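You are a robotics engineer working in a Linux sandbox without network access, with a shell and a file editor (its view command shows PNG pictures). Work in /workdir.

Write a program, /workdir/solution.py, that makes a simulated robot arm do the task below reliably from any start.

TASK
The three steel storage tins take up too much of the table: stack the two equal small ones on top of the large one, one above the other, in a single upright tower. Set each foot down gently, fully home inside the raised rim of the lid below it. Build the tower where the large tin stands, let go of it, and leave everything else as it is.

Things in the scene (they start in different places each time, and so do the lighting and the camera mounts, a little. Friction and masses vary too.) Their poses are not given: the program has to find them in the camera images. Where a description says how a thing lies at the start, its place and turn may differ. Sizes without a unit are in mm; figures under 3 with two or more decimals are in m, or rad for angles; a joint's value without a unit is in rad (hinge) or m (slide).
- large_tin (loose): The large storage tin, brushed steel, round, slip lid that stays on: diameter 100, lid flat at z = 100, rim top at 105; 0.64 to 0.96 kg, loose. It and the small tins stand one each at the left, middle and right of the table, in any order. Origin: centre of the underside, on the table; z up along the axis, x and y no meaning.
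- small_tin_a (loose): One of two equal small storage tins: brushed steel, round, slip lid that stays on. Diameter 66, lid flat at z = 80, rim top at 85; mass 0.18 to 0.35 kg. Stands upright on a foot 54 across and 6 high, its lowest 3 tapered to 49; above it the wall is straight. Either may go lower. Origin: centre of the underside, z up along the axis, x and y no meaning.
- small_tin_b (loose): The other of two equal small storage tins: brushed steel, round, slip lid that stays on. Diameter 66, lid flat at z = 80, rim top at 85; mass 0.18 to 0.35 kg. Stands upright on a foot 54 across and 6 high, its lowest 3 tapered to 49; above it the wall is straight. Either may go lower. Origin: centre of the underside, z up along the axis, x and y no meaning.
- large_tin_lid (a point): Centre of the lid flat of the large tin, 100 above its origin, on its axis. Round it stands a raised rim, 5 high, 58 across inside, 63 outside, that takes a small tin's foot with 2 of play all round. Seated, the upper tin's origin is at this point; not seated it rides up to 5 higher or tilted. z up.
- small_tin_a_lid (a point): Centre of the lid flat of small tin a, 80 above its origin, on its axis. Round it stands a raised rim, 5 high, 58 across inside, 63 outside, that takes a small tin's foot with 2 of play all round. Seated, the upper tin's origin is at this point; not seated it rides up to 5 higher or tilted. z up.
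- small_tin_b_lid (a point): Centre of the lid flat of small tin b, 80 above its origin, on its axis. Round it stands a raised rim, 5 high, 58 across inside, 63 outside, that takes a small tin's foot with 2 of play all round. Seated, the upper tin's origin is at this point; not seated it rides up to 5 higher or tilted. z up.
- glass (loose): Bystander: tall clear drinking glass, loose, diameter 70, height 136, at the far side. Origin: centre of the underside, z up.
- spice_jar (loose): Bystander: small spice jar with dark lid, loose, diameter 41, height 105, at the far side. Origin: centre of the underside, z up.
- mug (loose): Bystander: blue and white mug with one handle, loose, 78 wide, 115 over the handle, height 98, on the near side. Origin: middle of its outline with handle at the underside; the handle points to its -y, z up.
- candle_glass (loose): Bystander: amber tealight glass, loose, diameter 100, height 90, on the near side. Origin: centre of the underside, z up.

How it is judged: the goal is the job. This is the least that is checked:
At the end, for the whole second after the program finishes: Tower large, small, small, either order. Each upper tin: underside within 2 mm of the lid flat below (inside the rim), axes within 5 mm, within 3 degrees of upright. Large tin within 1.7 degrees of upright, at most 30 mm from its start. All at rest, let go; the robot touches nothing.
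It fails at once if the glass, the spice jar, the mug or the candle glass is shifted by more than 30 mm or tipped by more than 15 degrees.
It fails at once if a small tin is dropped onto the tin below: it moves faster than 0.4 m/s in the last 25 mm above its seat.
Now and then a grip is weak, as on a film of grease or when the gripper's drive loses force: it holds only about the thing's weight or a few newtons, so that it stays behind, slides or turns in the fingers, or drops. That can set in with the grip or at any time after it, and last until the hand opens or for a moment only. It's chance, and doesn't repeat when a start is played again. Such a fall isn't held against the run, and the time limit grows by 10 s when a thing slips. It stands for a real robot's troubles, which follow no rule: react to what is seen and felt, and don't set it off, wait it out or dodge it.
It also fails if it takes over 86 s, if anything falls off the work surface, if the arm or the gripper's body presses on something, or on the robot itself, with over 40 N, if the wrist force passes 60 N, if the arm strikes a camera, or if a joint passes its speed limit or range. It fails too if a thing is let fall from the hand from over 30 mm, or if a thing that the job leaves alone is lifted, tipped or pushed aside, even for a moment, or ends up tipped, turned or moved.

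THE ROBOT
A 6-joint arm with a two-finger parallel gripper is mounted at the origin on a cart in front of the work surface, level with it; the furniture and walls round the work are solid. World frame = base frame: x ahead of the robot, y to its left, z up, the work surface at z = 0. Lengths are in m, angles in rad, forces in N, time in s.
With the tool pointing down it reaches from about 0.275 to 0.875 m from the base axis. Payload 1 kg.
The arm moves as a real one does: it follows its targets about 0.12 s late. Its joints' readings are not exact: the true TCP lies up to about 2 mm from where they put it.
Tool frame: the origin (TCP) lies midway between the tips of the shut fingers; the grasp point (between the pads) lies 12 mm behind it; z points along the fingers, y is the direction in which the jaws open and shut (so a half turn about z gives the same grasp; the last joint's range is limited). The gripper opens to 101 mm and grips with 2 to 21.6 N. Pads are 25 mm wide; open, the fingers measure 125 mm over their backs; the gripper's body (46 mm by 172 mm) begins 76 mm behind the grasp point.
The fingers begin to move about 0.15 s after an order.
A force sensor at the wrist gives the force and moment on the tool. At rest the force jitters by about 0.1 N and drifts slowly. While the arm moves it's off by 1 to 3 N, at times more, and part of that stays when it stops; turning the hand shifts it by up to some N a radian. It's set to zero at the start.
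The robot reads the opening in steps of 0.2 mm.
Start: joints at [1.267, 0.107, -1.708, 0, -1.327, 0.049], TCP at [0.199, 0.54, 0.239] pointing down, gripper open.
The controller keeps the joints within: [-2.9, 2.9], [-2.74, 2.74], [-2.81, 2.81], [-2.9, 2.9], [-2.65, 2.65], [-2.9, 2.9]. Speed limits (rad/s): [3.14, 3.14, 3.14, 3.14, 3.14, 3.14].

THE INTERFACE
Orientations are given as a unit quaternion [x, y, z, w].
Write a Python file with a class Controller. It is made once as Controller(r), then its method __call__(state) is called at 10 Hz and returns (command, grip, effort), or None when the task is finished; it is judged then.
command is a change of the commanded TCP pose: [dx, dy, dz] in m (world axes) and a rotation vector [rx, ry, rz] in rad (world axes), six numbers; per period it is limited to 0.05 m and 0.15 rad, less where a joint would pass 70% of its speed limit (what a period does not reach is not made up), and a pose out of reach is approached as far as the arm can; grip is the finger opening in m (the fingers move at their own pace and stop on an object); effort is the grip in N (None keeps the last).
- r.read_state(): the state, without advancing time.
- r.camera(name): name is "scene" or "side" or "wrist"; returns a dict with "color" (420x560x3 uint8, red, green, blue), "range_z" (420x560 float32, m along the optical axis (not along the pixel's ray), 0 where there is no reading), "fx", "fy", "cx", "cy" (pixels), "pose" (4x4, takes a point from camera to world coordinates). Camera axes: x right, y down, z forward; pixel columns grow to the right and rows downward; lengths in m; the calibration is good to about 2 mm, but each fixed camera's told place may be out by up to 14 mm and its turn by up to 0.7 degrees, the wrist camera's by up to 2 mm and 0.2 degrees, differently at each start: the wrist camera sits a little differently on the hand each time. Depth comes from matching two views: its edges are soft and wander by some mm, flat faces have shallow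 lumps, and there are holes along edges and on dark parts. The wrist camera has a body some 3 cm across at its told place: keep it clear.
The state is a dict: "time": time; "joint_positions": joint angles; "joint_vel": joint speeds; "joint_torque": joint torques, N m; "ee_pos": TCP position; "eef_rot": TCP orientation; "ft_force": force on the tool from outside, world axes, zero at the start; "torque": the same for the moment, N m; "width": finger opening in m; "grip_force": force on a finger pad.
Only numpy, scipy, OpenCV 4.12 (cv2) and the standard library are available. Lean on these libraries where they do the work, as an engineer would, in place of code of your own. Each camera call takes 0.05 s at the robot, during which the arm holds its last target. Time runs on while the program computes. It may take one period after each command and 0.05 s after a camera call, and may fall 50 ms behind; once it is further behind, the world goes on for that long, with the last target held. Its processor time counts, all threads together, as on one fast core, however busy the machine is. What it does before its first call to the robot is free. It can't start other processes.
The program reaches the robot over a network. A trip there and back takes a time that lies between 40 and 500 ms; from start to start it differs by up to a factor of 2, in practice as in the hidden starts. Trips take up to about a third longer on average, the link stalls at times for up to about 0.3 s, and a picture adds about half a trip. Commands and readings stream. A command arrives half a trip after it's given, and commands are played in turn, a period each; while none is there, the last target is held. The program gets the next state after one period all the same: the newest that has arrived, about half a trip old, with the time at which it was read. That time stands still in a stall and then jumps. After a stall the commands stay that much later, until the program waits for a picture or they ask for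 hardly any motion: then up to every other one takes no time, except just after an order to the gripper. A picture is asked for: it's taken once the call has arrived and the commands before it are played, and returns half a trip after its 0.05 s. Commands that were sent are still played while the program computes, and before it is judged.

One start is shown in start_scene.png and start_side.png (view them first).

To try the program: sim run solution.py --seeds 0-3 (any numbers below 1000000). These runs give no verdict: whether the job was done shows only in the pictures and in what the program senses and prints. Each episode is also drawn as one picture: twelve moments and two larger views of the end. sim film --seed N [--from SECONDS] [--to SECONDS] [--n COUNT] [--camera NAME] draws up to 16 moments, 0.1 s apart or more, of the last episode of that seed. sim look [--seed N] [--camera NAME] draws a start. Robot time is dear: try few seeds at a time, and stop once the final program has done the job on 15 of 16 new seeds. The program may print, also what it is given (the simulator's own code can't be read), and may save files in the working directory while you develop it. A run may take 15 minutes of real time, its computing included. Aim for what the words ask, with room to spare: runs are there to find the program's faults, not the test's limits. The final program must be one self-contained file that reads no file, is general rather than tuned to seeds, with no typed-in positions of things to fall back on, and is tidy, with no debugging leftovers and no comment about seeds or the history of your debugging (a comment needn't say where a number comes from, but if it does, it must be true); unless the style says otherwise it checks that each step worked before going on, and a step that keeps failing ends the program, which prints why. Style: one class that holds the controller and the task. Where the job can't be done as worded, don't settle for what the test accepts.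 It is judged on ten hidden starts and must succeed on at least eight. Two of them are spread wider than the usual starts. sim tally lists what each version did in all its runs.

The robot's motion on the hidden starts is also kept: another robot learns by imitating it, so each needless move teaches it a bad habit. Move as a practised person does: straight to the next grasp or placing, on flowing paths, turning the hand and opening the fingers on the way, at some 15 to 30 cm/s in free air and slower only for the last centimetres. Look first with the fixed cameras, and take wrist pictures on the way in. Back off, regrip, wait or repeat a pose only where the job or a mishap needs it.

View /workdir/start_scene.png

View /workdir/start_side.png

```bash
cd /workdir; ls -la; sim --help; sim run --help; sim look --help; sim film --help; nproc; python3 -c "import scipy,cv2,matplotlib;print(1)"
```

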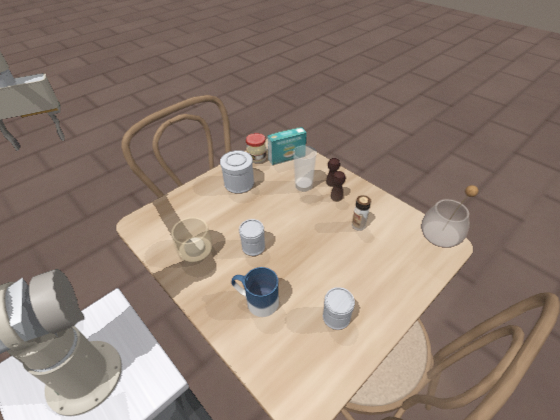

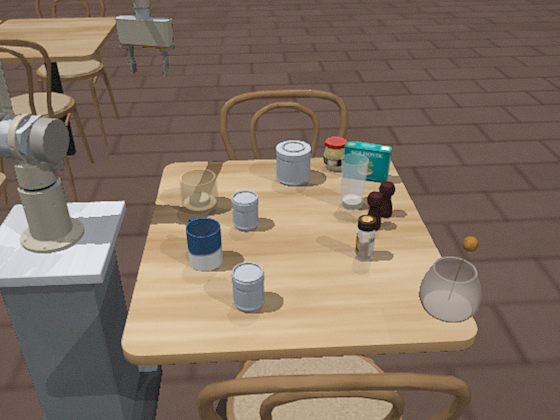

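```text
total 724
drwxr-xr-x  3 agent agent   4096 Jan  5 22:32 .
drwxr-xr-x 23 root  root    4096 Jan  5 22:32 ..
drwxr-xr-x  2 agent agent   4096 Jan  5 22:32 pics
-rw-r--r--  1 agent agent 334199 Jan  1  1970 start_scene.png
-rw-r--r--  1 agent agent 392179 Jan  1  1970 start_side.png
usage: sim [-h] {run,look,film,tally} ...

positional arguments:
  {run,look,film,tally}

options:
  -h, --help            show this help message and exit
usage: sim run [-h] [--seeds SEEDS] [--film] program

positional arguments:
  program

options:
  -h, --help     show this help message and exit
  --seeds SEEDS
  --film
usage: sim look [-h] [--seed SEED] [--camera CAMERA]

options:
  -h, --help       show this help message and exit
  --seed SEED
  --camera CAMERA
usage: sim film [-h] [--seed SEED] [--from START] [--to STOP] [--n N]
                [--camera CAMERA]

options:
  -h, --help       show this help message and exit
  --seed SEED
  --from START
  --to STOP
  --n N
  --camera CAMERA
4
Traceback (most recent call last):
  File "<string>", line 1, in <module>
    import scipy,cv2,matplotlib;print(1)
    ^^^^^^^^^^^^^^^^^^^^^^^^^^^
ModuleNotFoundError: No module named 'matplotlib'
```

```bash
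cd /workdir; sim look --seed 1; sim look --seed 2 --camera wrist; sim look --seed 2 --camera side; ls pics; sim tally
mkdir -p data; cat > probe.py <<'E'
import numpy as np, pickle, time, os
class Controller:
    def __init__(s,r):
        s.r=r
        st=r.read_state(); print(st)
        d={'st':st}
        for n in ['scene','side','wrist']:
            d[n]=r.camera(n); print(n,r.read_state()['time'],{k:v for k,v in d[n].items() if k not in('color','range_z')})
        pickle.dump(d,open('/workdir/data/p_%d.pkl'%(abs(d['scene']['pose'][0,3])*1e7),'wb'))
    def __call__(s,st): return None
E
sim run probe.py --seeds 0-1; ls data pics
```

```text
picture: /workdir/pics/look_1.png
picture: /workdir/pics/look_2.png
picture: /workdir/pics/look_3.png
look_1.png
look_2.png
look_3.png
no runs yet
seed 0: ran (1.88 s)
  peaks (forces smoothed over 0.04 s; joint_speed as a share of its limit): {'wrist_N': 0.36, 'joint_speed': 0.0}
  printed:
    {'time': 0.0, 'joint_positions': array([ 1.26690965,  0.10647998, -1.72186701,  0.00260941, -1.32728402,
            0.04894906]), 'joint_vel': array([ 0.00143342,  0.00345834, -0.0052079 ,  0.00202842,  0.00086911,
           -0.0002175 ]), 'joint_torque': array([-2.61779334e-02, -1.69834424e+01,  1.36175230e+01, -6.33652874e-01,
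           -7.86230051e-02,  1.25535408e-02]), 'ee_pos': array([0.19612214, 0.53380564, 0.23105651]), 'eef_rot': array([ 0.82039587,  0.57175148, -0.00632684,  0.00329192]), 'ft_force': array([0., 0., 0.]), 'torque': array([-3.94964917e-05, -5.55728256e-04,  3.36165801e-04]), 'grip_force': 0.0, 'width': 0.10076}
    scene 0.1333 {'fx': 354.65787947450224, 'fy': 354.65787947450224, 'cx': 280.0851732308702, 'cy': 210.33858784073547, 'pose': array([[ 0.72501669, -0.5140418 ,  0.45837957,  0.12467094],
           [-0.68808461, -0.51178135,  0.51441172, -0.50580735],
           [-0.02983901, -0.68836101, -0.72475427,  0.75613066],
           [ 0.        ,  0.        ,  0.        ,  1.        ]])}
    side 0.3667 {'fx': 549.3521906623232, 'fy': 549.3521906623232, 'cx': 272.0765967015228, 'cy': 208.12989796189757, 'pose': array([[ 0.9946807 , -0.07315013,  0.07252151,  0.45753195],
           [-0.09969738, -0.50666469,  0.85635934, -1.14433431],
           [-0.0258987 , -0.85903431, -0.51126247,  0.7549968 ],
           [ 0.        ,  0.        ,  0.        ,  1.        ]])}
    wrist 0.5417 {'fx': 424.27723905026625, 'fy': 424.27723905026625, 'cx': 281.55034225515277, 'cy': 209.56964397982236, 'pose': array([[ 0.93807604, -0.32706108, -0.11421204,  0.22401463],
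           [-0.34642678, -0.88690878, -0.30558354,  0.61511195],
           [-0.00135118,  0.32622671, -0.9452906 ,  0.3778353 ],
           [ 0.        ,  0.        ,  0.        ,  1.        ]])}
seed 1: ran (2.01 s)
  peaks (forces smoothed over 0.04 s; joint_speed as a share of its limit): {'wrist_N': 0.36, 'joint_speed': 0.0}
  printed:
    {'time': 0.0, 'joint_positions': array([ 1.26693533,  0.10650352, -1.72190282,  0.00258385, -1.32727677,
            0.04901698]), 'joint_vel': array([ 0.00099847,  0.00376495, -0.00511513,  0.00226402,  0.00207946,
            0.00033132]), 'joint_torque': array([ -0.01915437, -17.0259139 ,  13.63355318,  -0.62884293,
            -0.04283248,   0.02975935]), 'ee_pos': array([0.19611135, 0.53379492, 0.23102532]), 'eef_rot': array([ 0.82040602,  0.57173662, -0.00633972,  0.00331794]), 'ft_force': array([0., 0., 0.]), 'torque': array([0.00644121, 0.00429389, 0.00242712]), 'grip_force': 0.0, 'width': 0.10076}
    scene 0.1833 {'fx': 354.65787947450224, 'fy': 354.65787947450224, 'cx': 280.0851732308702, 'cy': 210.33858784073547, 'pose': array([[ 0.73152205, -0.49041174,  0.47367902,  0.14430296],
           [-0.68180469, -0.5218478 ,  0.51265703, -0.48508574],
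           [-0.00422467, -0.6979765 , -0.7161082 ,  0.75113811],
           [ 0.        ,  0.        ,  0.        ,  1.        ]])}
    side 0.3833 {'fx': 549.3521906623232, 'fy': 549.3521906623232, 'cx': 272.0765967015228, 'cy': 208.12989796189757, 'pose': array([[ 0.99639105, -0.05592025,  0.0638577 ,  0.47533744],
           [-0.08397417, -0.53969929,  0.83765925, -1.14017431],
           [-0.01237816, -0.83999858, -0.54244739,  0.77916076],
           [ 0.        ,  0.        ,  0.        ,  1.        ]])}
    wrist 0.6083 {'fx': 424.27723905026625, 'fy': 424.27723905026625, 'cx': 281.55034225515277, 'cy': 209.56964397982236, 'pose': array([[ 0.93806693, -0.32700293, -0.11445317,  0.22399042],
           [-0.34645131, -0.88672009, -0.30610288,  0.6150497 ],
           [-0.00139139,  0.32679743, -0.94509338,  0.37746697],
           [ 0.        ,  0.        ,  0.        ,  1.        ]])}
2 run
data:
p_1246709.pkl
p_1443029.pkl

pics:
look_1.png
look_2.png
look_3.png
```

```bash
cd /workdir; for s in 3 4 5 6 7 8; do sim look --seed $s --camera side; done; cat > v.py <<'E'
import pickle,cv2,numpy as np,glob
for i,f in enumerate(sorted(glob.glob('data/p_*'))):
    d=pickle.load(open(f,'rb'));rows=[]
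    for n in ['scene','side','wrist']:
        c=d[n];z=c['range_z'];v,u=np.mgrid[:420,:560]
        P=np.stack([(u-c['cx'])/c['fx']*z,(v-c['cy'])/c['fy']*z,z],-1)@c['pose'][:3,:3].T+c['pose'][:3,3]
        h=cv2.applyColorMap(np.clip((P[...,2]+.03)/.18*255,0,255).astype('uint8'),cv2.COLORMAP_TURBO);h[z==0]=0
        rows.append(np.hstack([c['color'][...,::-1],h]))
    cv2.imwrite(f'pics/v{i}.png',cv2.resize(np.vstack(rows),None,fx=1.4,fy=1.4))
im=[cv2.imread(f'pics/look_{i}.png') for i in range(1,10)]
print([i.shape for i in im])
im=[cv2.resize(i,(560,420)) for i in im]
cv2.imwrite('pics/looks.png',np.vstack([np.hstack(im[i:i+3]) for i in (0,3,6)]))
E
python3 v.py
```

View /workdir/pics/v0.png

View /workdir/pics/looks.png

```text
picture: /workdir/pics/look_4.png
picture: /workdir/pics/look_5.png
picture: /workdir/pics/look_6.png
picture: /workdir/pics/look_7.png
picture: /workdir/pics/look_8.png
picture: /workdir/pics/look_9.png
[(420, 560, 3), (420, 560, 3), (420, 560, 3), (420, 560, 3), (420, 560, 3), (420, 560, 3), (420, 560, 3), (420, 560, 3), (420, 560, 3)]
```

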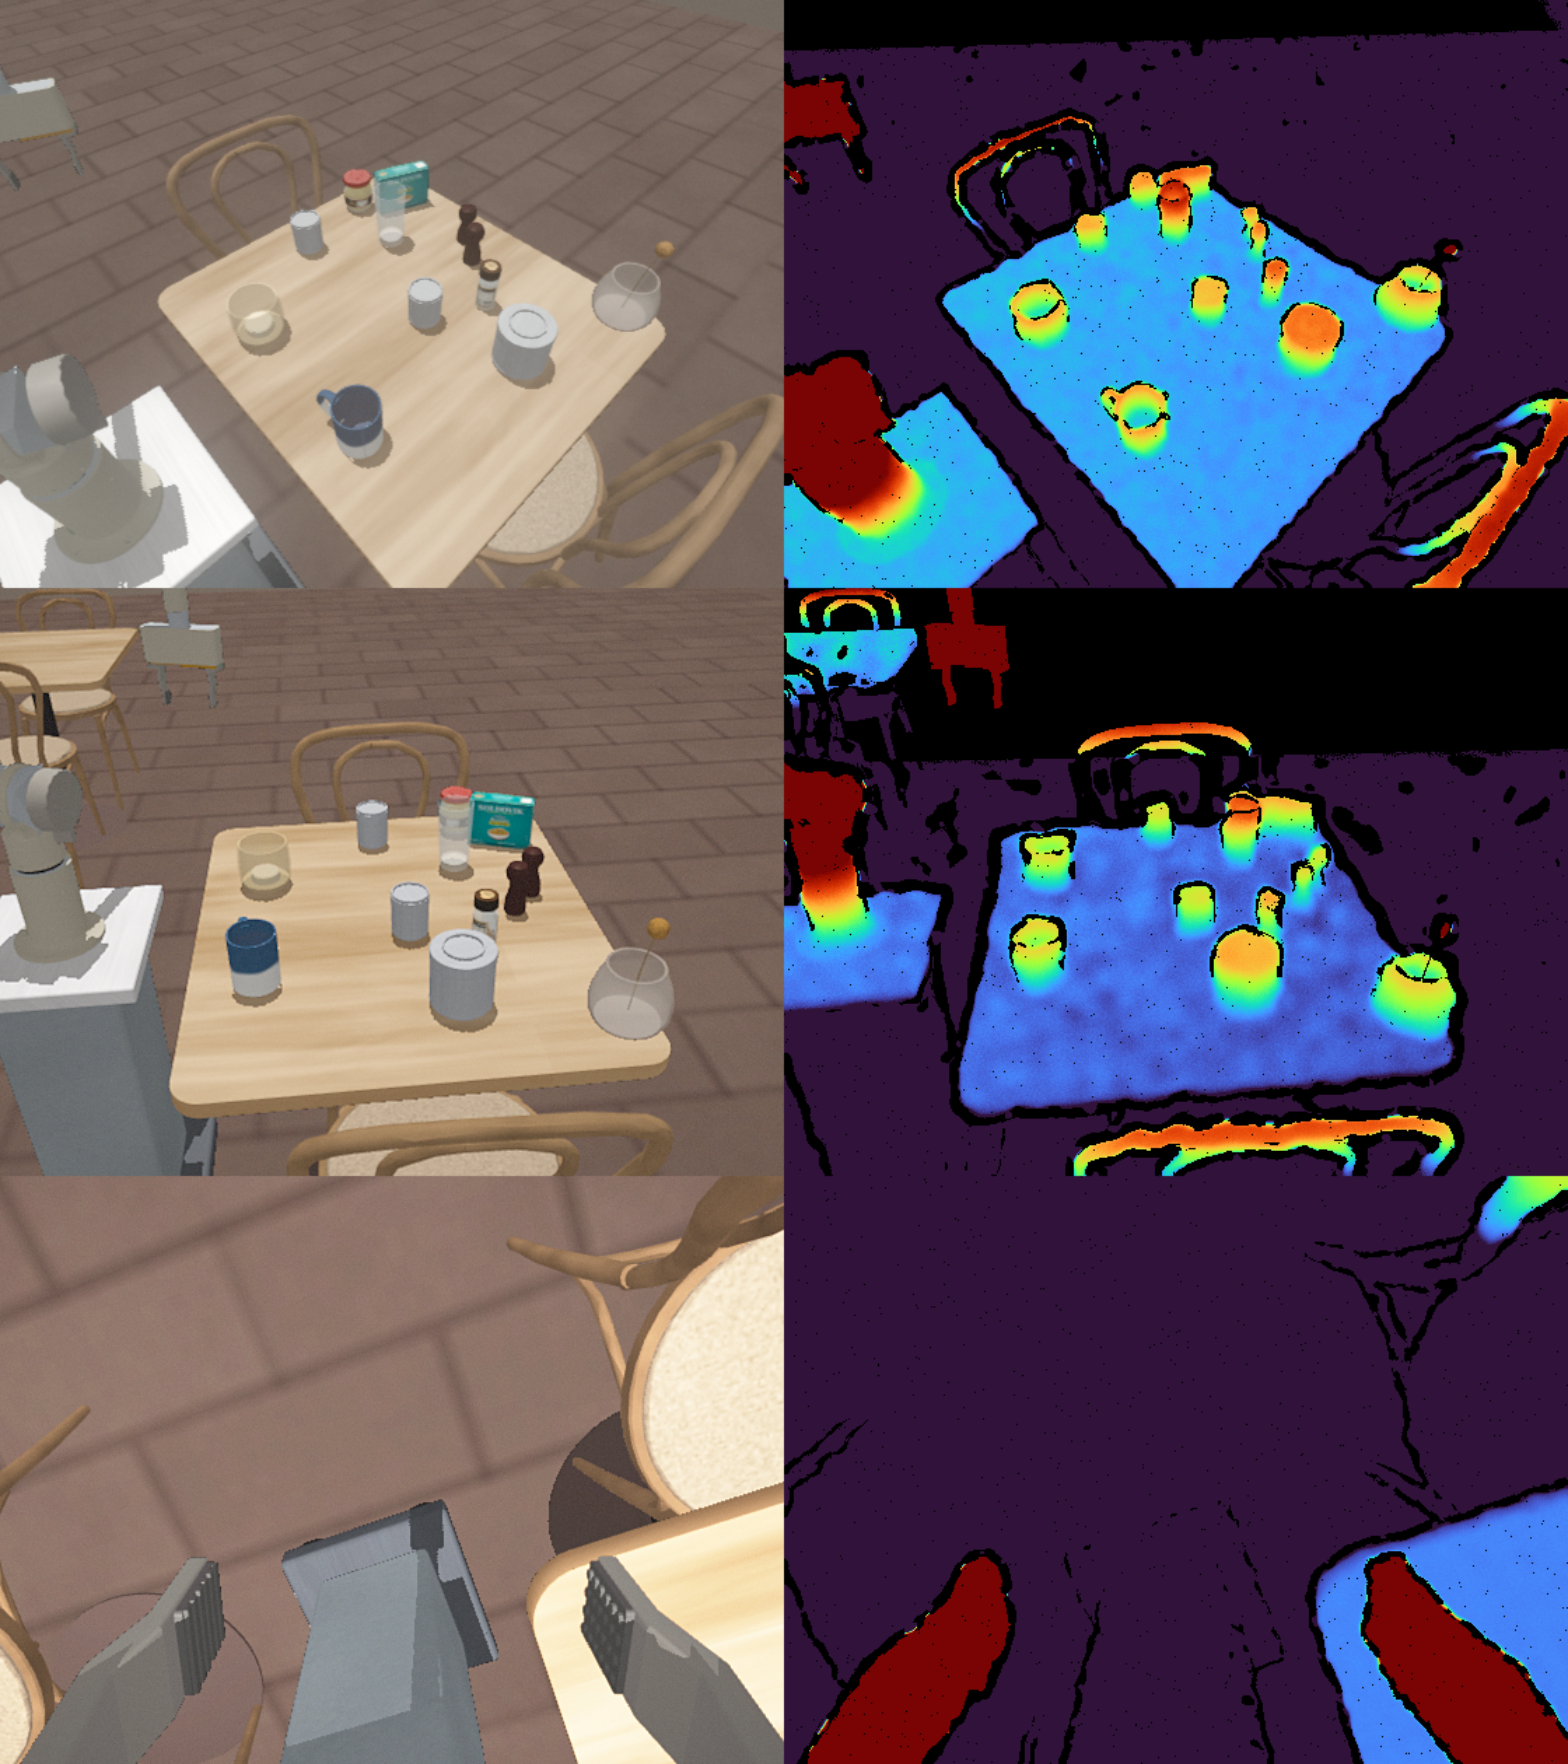

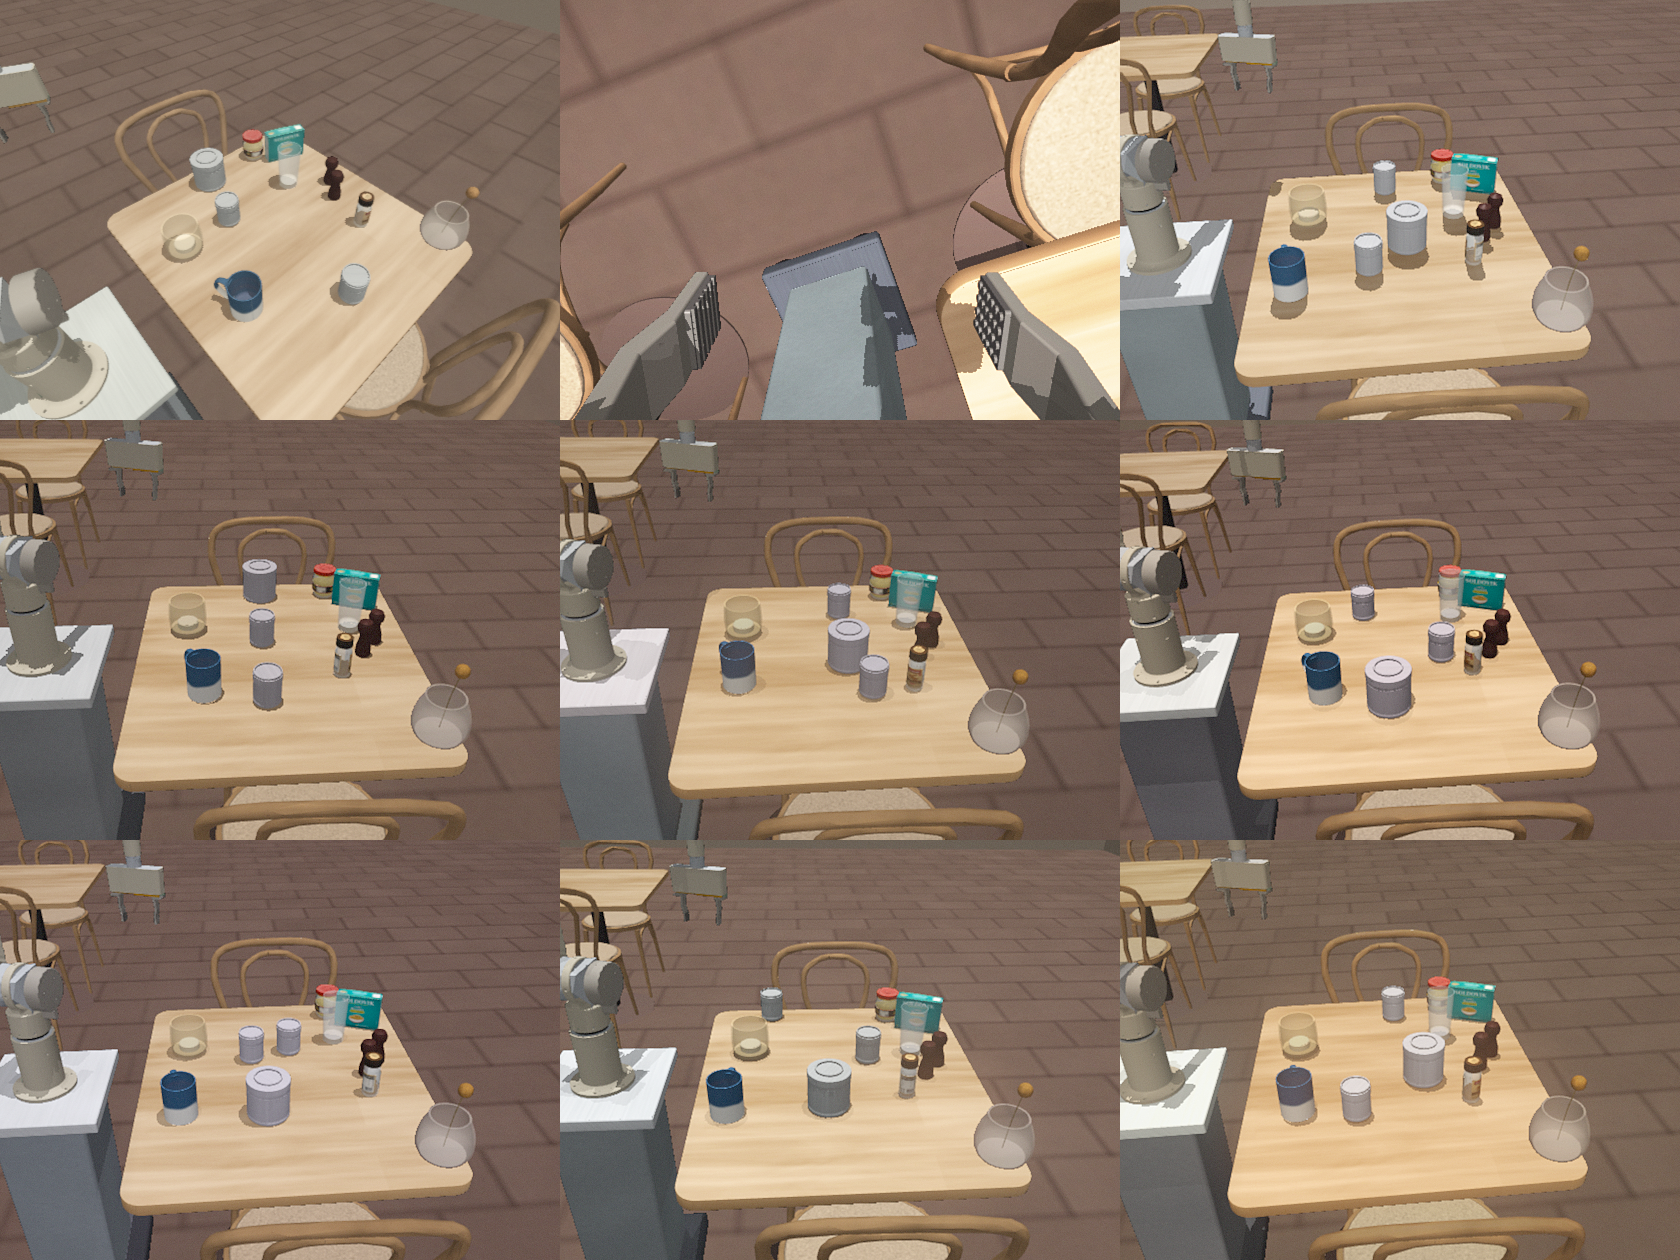

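```bash
cd /workdir; cat > coarse.py <<'E'
import pickle,cv2,numpy as np,glob,time
from scipy.spatial.transform import Rotation as Rot
from scipy.optimize import least_squares
from scipy import ndimage
def cloud(c):
    z=c['range_z'];v,u=np.nonzero((z>0)&(z<2));d=z[v,u]
    P=np.stack([(u-c['cx'])/c['fx']*d,(v-c['cy'])/c['fy']*d,d],-1)@c['pose'][:3,:3].T+c['pose'][:3,3]
    return P,c['color'][v,u]
def level(c):
    P,C=cloud(c);k=(P[:,0]>.17)&(np.hypot(P[:,0],P[:,1])<1.1)&(abs(P[:,1])<.6)&(P[:,2]>-.05)&(P[:,2]<.3);P=P[k];C=C[k]
    Q=P[abs(P[:,2])<.04][::7];k=abs(Q[:,2]-np.median(Q[:,2]))<.015
    A=np.c_[Q[:,:2],np.ones(len(Q))]
    for t in (.008,.005,.004):
        p=np.linalg.lstsq(A[k],Q[k,2],rcond=None)[0];k=abs(A@p-Q[:,2])<t
    R=Rot.from_rotvec([-p[1],p[0],0]);o=c['pose'][:3,3]
    P=R.apply(P-o)+o;P[:,2]-=np.median((R.apply(Q[k]-o)+o)[:,2]);print(p)
    return P,C
if __name__=='__main__':
  ims=[]
  for f in sorted(glob.glob('data/p_*')):
    d=pickle.load(open(f,'rb'));row=[]
    T=np.eye(4);T[:3,:3]=Rot.from_quat(d['st']['eef_rot']).as_matrix();T[:3,3]=d['st']['ee_pos'];print(np.linalg.inv(T)@d['wrist']['pose'])
    for n in ['scene','side']:
        P,C=level(d[n]);o=np.argsort(P[:,2]);P=P[o];C=C[o]
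        im=np.zeros((450,400,3),'uint8');h=im.copy()
        i=np.clip(((.45-P[:,1])*500).astype(int),0,449);j=np.clip(((P[:,0]-.15)*500).astype(int),0,399)
        im[i,j]=C[:,::-1];h[i,j]=cv2.applyColorMap(np.clip(P[:,2]/.14*255,0,255).astype('uint8'),cv2.COLORMAP_TURBO)[:,0]
        row+=[im,h]
    ims.append(np.hstack(row))
  cv2.imwrite('pics/top.png',np.vstack(ims))
E
python3 coarse.py
```

View /workdir/pics/top.png

```text
[[-2.70822875e-04 -9.49811558e-01 -3.12822522e-01  8.38500245e-02]
 [ 9.99999849e-01 -4.06901187e-04  3.69719595e-04 -2.24782252e-03]
 [-4.78451800e-04 -3.12822375e-01  9.49811525e-01 -1.47975808e-01]
 [ 0.00000000e+00  0.00000000e+00  0.00000000e+00  1.00000000e+00]]
[-0.00653467  0.009528    0.0131928 ]
[-0.00861572  0.00638665 -0.00257826]
[[-2.60203023e-04 -9.49638450e-01 -3.13347645e-01  8.37942254e-02]
 [ 9.99999882e-01 -3.75614125e-04  3.07947498e-04 -2.24090316e-03]
 [-4.10136586e-04 -3.13347528e-01  9.49638436e-01 -1.47642288e-01]
 [ 0.00000000e+00  0.00000000e+00  0.00000000e+00  1.00000000e+00]]
[ 0.0034235   0.00674418 -0.00740092]
[-0.00207123 -0.00102353 -0.01125242]
```

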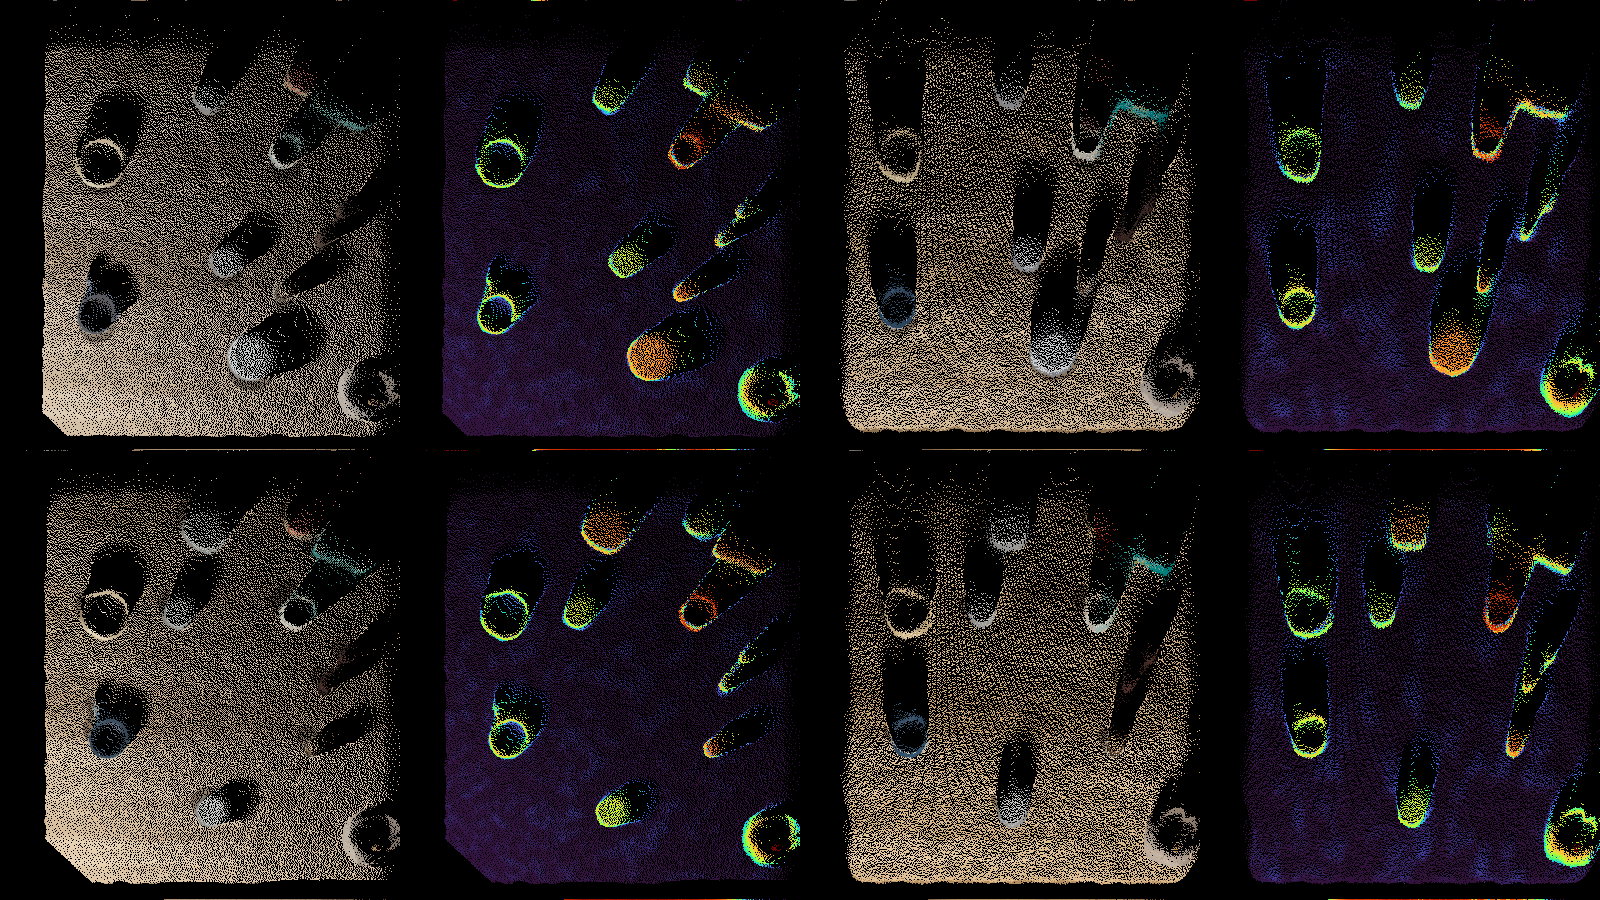

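```bash
cd /workdir; cat > probe2.py <<'E'
import pickle,cv2,numpy as np,time
from scipy.spatial.transform import Rotation as Rot
def view(c,lev=True):
    z=c['range_z'];v,u=np.mgrid[:420,:560]
    L=np.stack([(u-c['cx'])/c['fx']*z,(v-c['cy'])/c['fy']*z,z],-1)
    T=c['pose'].copy()
    if lev:
        P=L[::3,::3][z[::3,::3]>0]@T[:3,:3].T+T[:3,3]
        Q=P[(P[:,0]>.17)&(np.hypot(P[:,0],P[:,1])<1.)&(abs(P[:,2])<.04)];k=abs(Q[:,2]-np.median(Q[:,2]))<.015
        A=np.c_[Q[:,:2],np.ones(len(Q))]
        for t in (.008,.005,.004):
            p=np.linalg.lstsq(A[k],Q[k,2],rcond=None)[0];k=abs(A@p-Q[:,2])<t
        R=Rot.from_rotvec([-p[1],p[0],0]);o=T[:3,3].copy()
        T[:3,:3]=R.as_matrix()@T[:3,:3];T[2,3]-=np.median((R.apply(Q[k]-o)+o)[:,2])
    c=dict(c);c['pose']=T;c['xyz']=L@T[:3,:3].T+T[:3,3];return c
def proj(c,P):
    q=(P-c['pose'][:3,3])@c['pose'][:3,:3]
    return (q[...,0]/q[...,2]*c['fx']+c['cx']).astype('f4'),(q[...,1]/q[...,2]*c['fy']+c['cy']).astype('f4')
def score(c,X,Y,h,r,s):
    u,v=proj(c,np.stack([X,Y,X*0+h],-1))
    z=cv2.remap(np.where(c['range_z']>0,c['xyz'][...,2],np.nan).astype('f4'),u,v,cv2.INTER_NEAREST)
    col=cv2.remap(c['color'],u,v,cv2.INTER_LINEAR).astype('f4')
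    steel=(np.ptp(col,axis=-1)<.17*col.max(-1))&(col.max(-1)>60)
    lid=(steel*np.where(np.isnan(z),.5,abs(z-h)<.011)).astype('f4')
    n=int((r+.014)/s);d=np.hypot(*np.mgrid[-n:n+1,-n:n+1])*s
    a=d<r;b=(d>r)&(d<r+.012)
    return cv2.filter2D(lid,-1,(a/a.sum()-b/b.sum()).astype('f4'))
def find(vs):
    X,Y=np.mgrid[.2:.9:.003,-.5:.5:.003];out=[]
    for h,r,n in((.1,.05,2),(.082,.033,4)):
        S=[score(c,X,Y,h,r,.003) for c in vs]
        M=sum(cv2.dilate(s,np.ones((7,7))) for s in S)/2+.1*sum(S);o=[]
        for _ in range(n):
            i=M.argmax();near=np.hypot(X-X.flat[i],Y-Y.flat[i])
            js=[np.where(near<.025,s,-1).argmax() for s in S]
            print(h,[(round(X.flat[j],3).item(),round(Y.flat[j],3).item(),round(float(s.flat[j]),2)) for j,s in zip(js,S)])
            o.append(np.mean([(X.flat[j],Y.flat[j]) for j in js],0));M[near<.06]=-1
        out.append(o)
    return out[0][0],out[1][:2]
def down(y): return Rot.from_euler('xz',[np.pi,y])
class Controller:
    def __init__(s,r):
        s.r=r;s.st=r.read_state();s.p=s.st['ee_pos'].copy();s.R=Rot.from_quat(s.st['eef_rot']);s.g=.101;s.log=[];s.pics=[];s.gen=s.run()
    def __call__(s,st):
        s.st=st;s.log.append((st,s.p.copy(),s.R.as_quat(),s.g));o=next(s.gen,None)
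        if o is None: pickle.dump((s.log,s.pics),open('/workdir/data/q.pkl','wb'))
        return o
    def cam(s,n,tag=''):
        c=s.r.camera(n);s.pics.append((n,tag,c,s.r.read_state()));return view(c,n!='wrist')
    def step(s,p,R):
        c=np.r_[p-s.p,(R*s.R.inv()).as_rotvec()];s.p=np.array(p);s.R=R;return c,s.g,21.
    def wait(s,n):
        for _ in range(n): yield s.step(s.p,s.R)
    def go(s,p,R,v=.2,w=8):
        p0,R0=s.p,s.R;d=np.array(p)-p0;rv=(R*R0.inv()).as_rotvec();n=int(max(np.linalg.norm(d)/v,np.linalg.norm(rv)/.7,.4)*10)+1
        for i in range(1,n+1):
            a=.5-.5*np.cos(np.pi*i/n);yield s.step(p0+a*d,Rot.from_rotvec(a*rv)*R0)
        yield from s.wait(w)
    def fine(s,c,p,h,r):
        X,Y=np.mgrid[-.1:.1:.001,-.1:.1:.001];X=X+p[0];Y=Y+p[1];S=score(c,X,Y,h,r,.001);i=S.argmax();print('fine',X.flat[i],Y.flat[i],S.max());return np.array([X.flat[i],Y.flat[i]])
    def run(s):
        L,S=find([s.cam('scene'),s.cam('side')]);a=max(S,key=lambda p:p[1]);R=down(0)
        yield from s.wait(5)
        yield from s.go([*L,.25],R);L=s.fine(s.cam('wrist','L'),L,.1,.05)
        yield from s.go([*L,.18],R);L=s.fine(s.cam('wrist','L'),L,.1,.05)
        yield from s.go([*a,.18],R,w=0);s.fine(s.cam('wrist','a'),a,.082,.033)
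        yield from s.wait(6);a=s.fine(s.cam('wrist','a'),a,.082,.033)
        yield from s.go([*a,.13],R);a=s.fine(s.cam('wrist','a'),a,.082,.033)
        e=s.p-s.st['ee_pos'];R=R*Rot.from_quat(s.st['eef_rot']).inv()*R
        yield from s.go(np.r_[a,.04]+e,R,.1);s.cam('wrist','open')
        s.g=0.04;yield from s.wait(12);s.cam('wrist','shut')
        yield from s.go(np.r_[a,.19]+e,R);s.cam('wrist','up')
        yield from s.go(np.r_[L-[.04,0],.175]+e,R);s.cam('wrist','off')
        yield from s.go(np.r_[L,.17]+e,R);s.cam('wrist','over')
        e=s.p-s.st['ee_pos']
        yield from s.go(np.r_[L,.152]+e,R);f=s.st['ft_force'][2]
        for i in range(25):
            yield s.step(s.p-[0,0,.0015],R)
            if s.st['ft_force'][2]-f>6:break
        yield from s.wait(8);s.cam('wrist','down')
        s.g=.101;yield from s.wait(10)
        yield from s.go(s.p+[0,0,.09],R);s.cam('wrist','after');s.cam('scene');s.cam('side')
E
python3 -c "
from probe2 import *
import glob
for f in glob.glob('data/p_*'):
    d=pickle.load(open(f,'rb'));t=time.time();find([view(d['scene']),view(d['side'])]);print(time.time()-t)
"; sim run probe2.py --seeds 3
```

```text
0.1 [(0.557, 0.283, 0.74), (0.569, 0.28, 0.62)]
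0.1 [(0.749, 0.121, 0.29), (0.737, 0.097, 0.3)]
0.082 [(0.569, -0.275, 0.8), (0.575, -0.281, 0.66)]
0.082 [(0.506, 0.121, 0.75), (0.515, 0.115, 0.63)]
0.082 [(0.734, 0.112, 0.36), (0.743, 0.103, 0.54)]
0.082 [(0.539, 0.265, 0.31), (0.569, 0.259, 0.56)]
0.07601499557495117
0.1 [(0.65, -0.266, 0.85), (0.653, -0.26, 0.77)]
0.1 [(0.707, 0.148, 0.26), (0.719, 0.16, 0.32)]
0.082 [(0.599, -0.077, 0.77), (0.602, -0.071, 0.65)]
0.082 [(0.563, 0.25, 0.67), (0.569, 0.253, 0.55)]
0.082 [(0.71, 0.136, 0.45), (0.716, 0.148, 0.63)]
0.082 [(0.851, -0.335, 0.44), (0.872, -0.353, 0.43)]
0.06656217575073242
seed 3: ran (28.93 s, 0.09 s of it while the program computed)
  peaks (forces smoothed over 0.04 s; joint_speed as a share of its limit): {'wrist_N': 3.12, 'joint_speed': 0.21}
  printed:
    0.1 [(0.539, 0.295, 0.65), (0.566, 0.292, 0.51)]
    0.1 [(0.779, 0.118, 0.3), (0.782, 0.115, 0.25)]
    0.082 [(0.533, -0.191, 0.86), (0.548, -0.188, 0.7)]
    0.082 [(0.539, 0.046, 0.77), (0.554, 0.04, 0.64)]
    0.082 [(0.851, -0.329, 0.45), (0.872, -0.347, 0.47)]
    0.082 [(0.77, 0.112, 0.42), (0.791, 0.1, 0.53)]
    fine 0.5565 0.30650000000000005 0.96429676
    fine 0.5565 0.30650000000000005 0.95730996
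    fine 0.5465 0.05200000000000003 0.9300564
    fine 0.5465 0.05100000000000003 0.93557644
    fine 0.5455 0.05100000000000003 0.9253162
seed 3 drawn, picture: /workdir/pics/film_3_3.png
1 run
```

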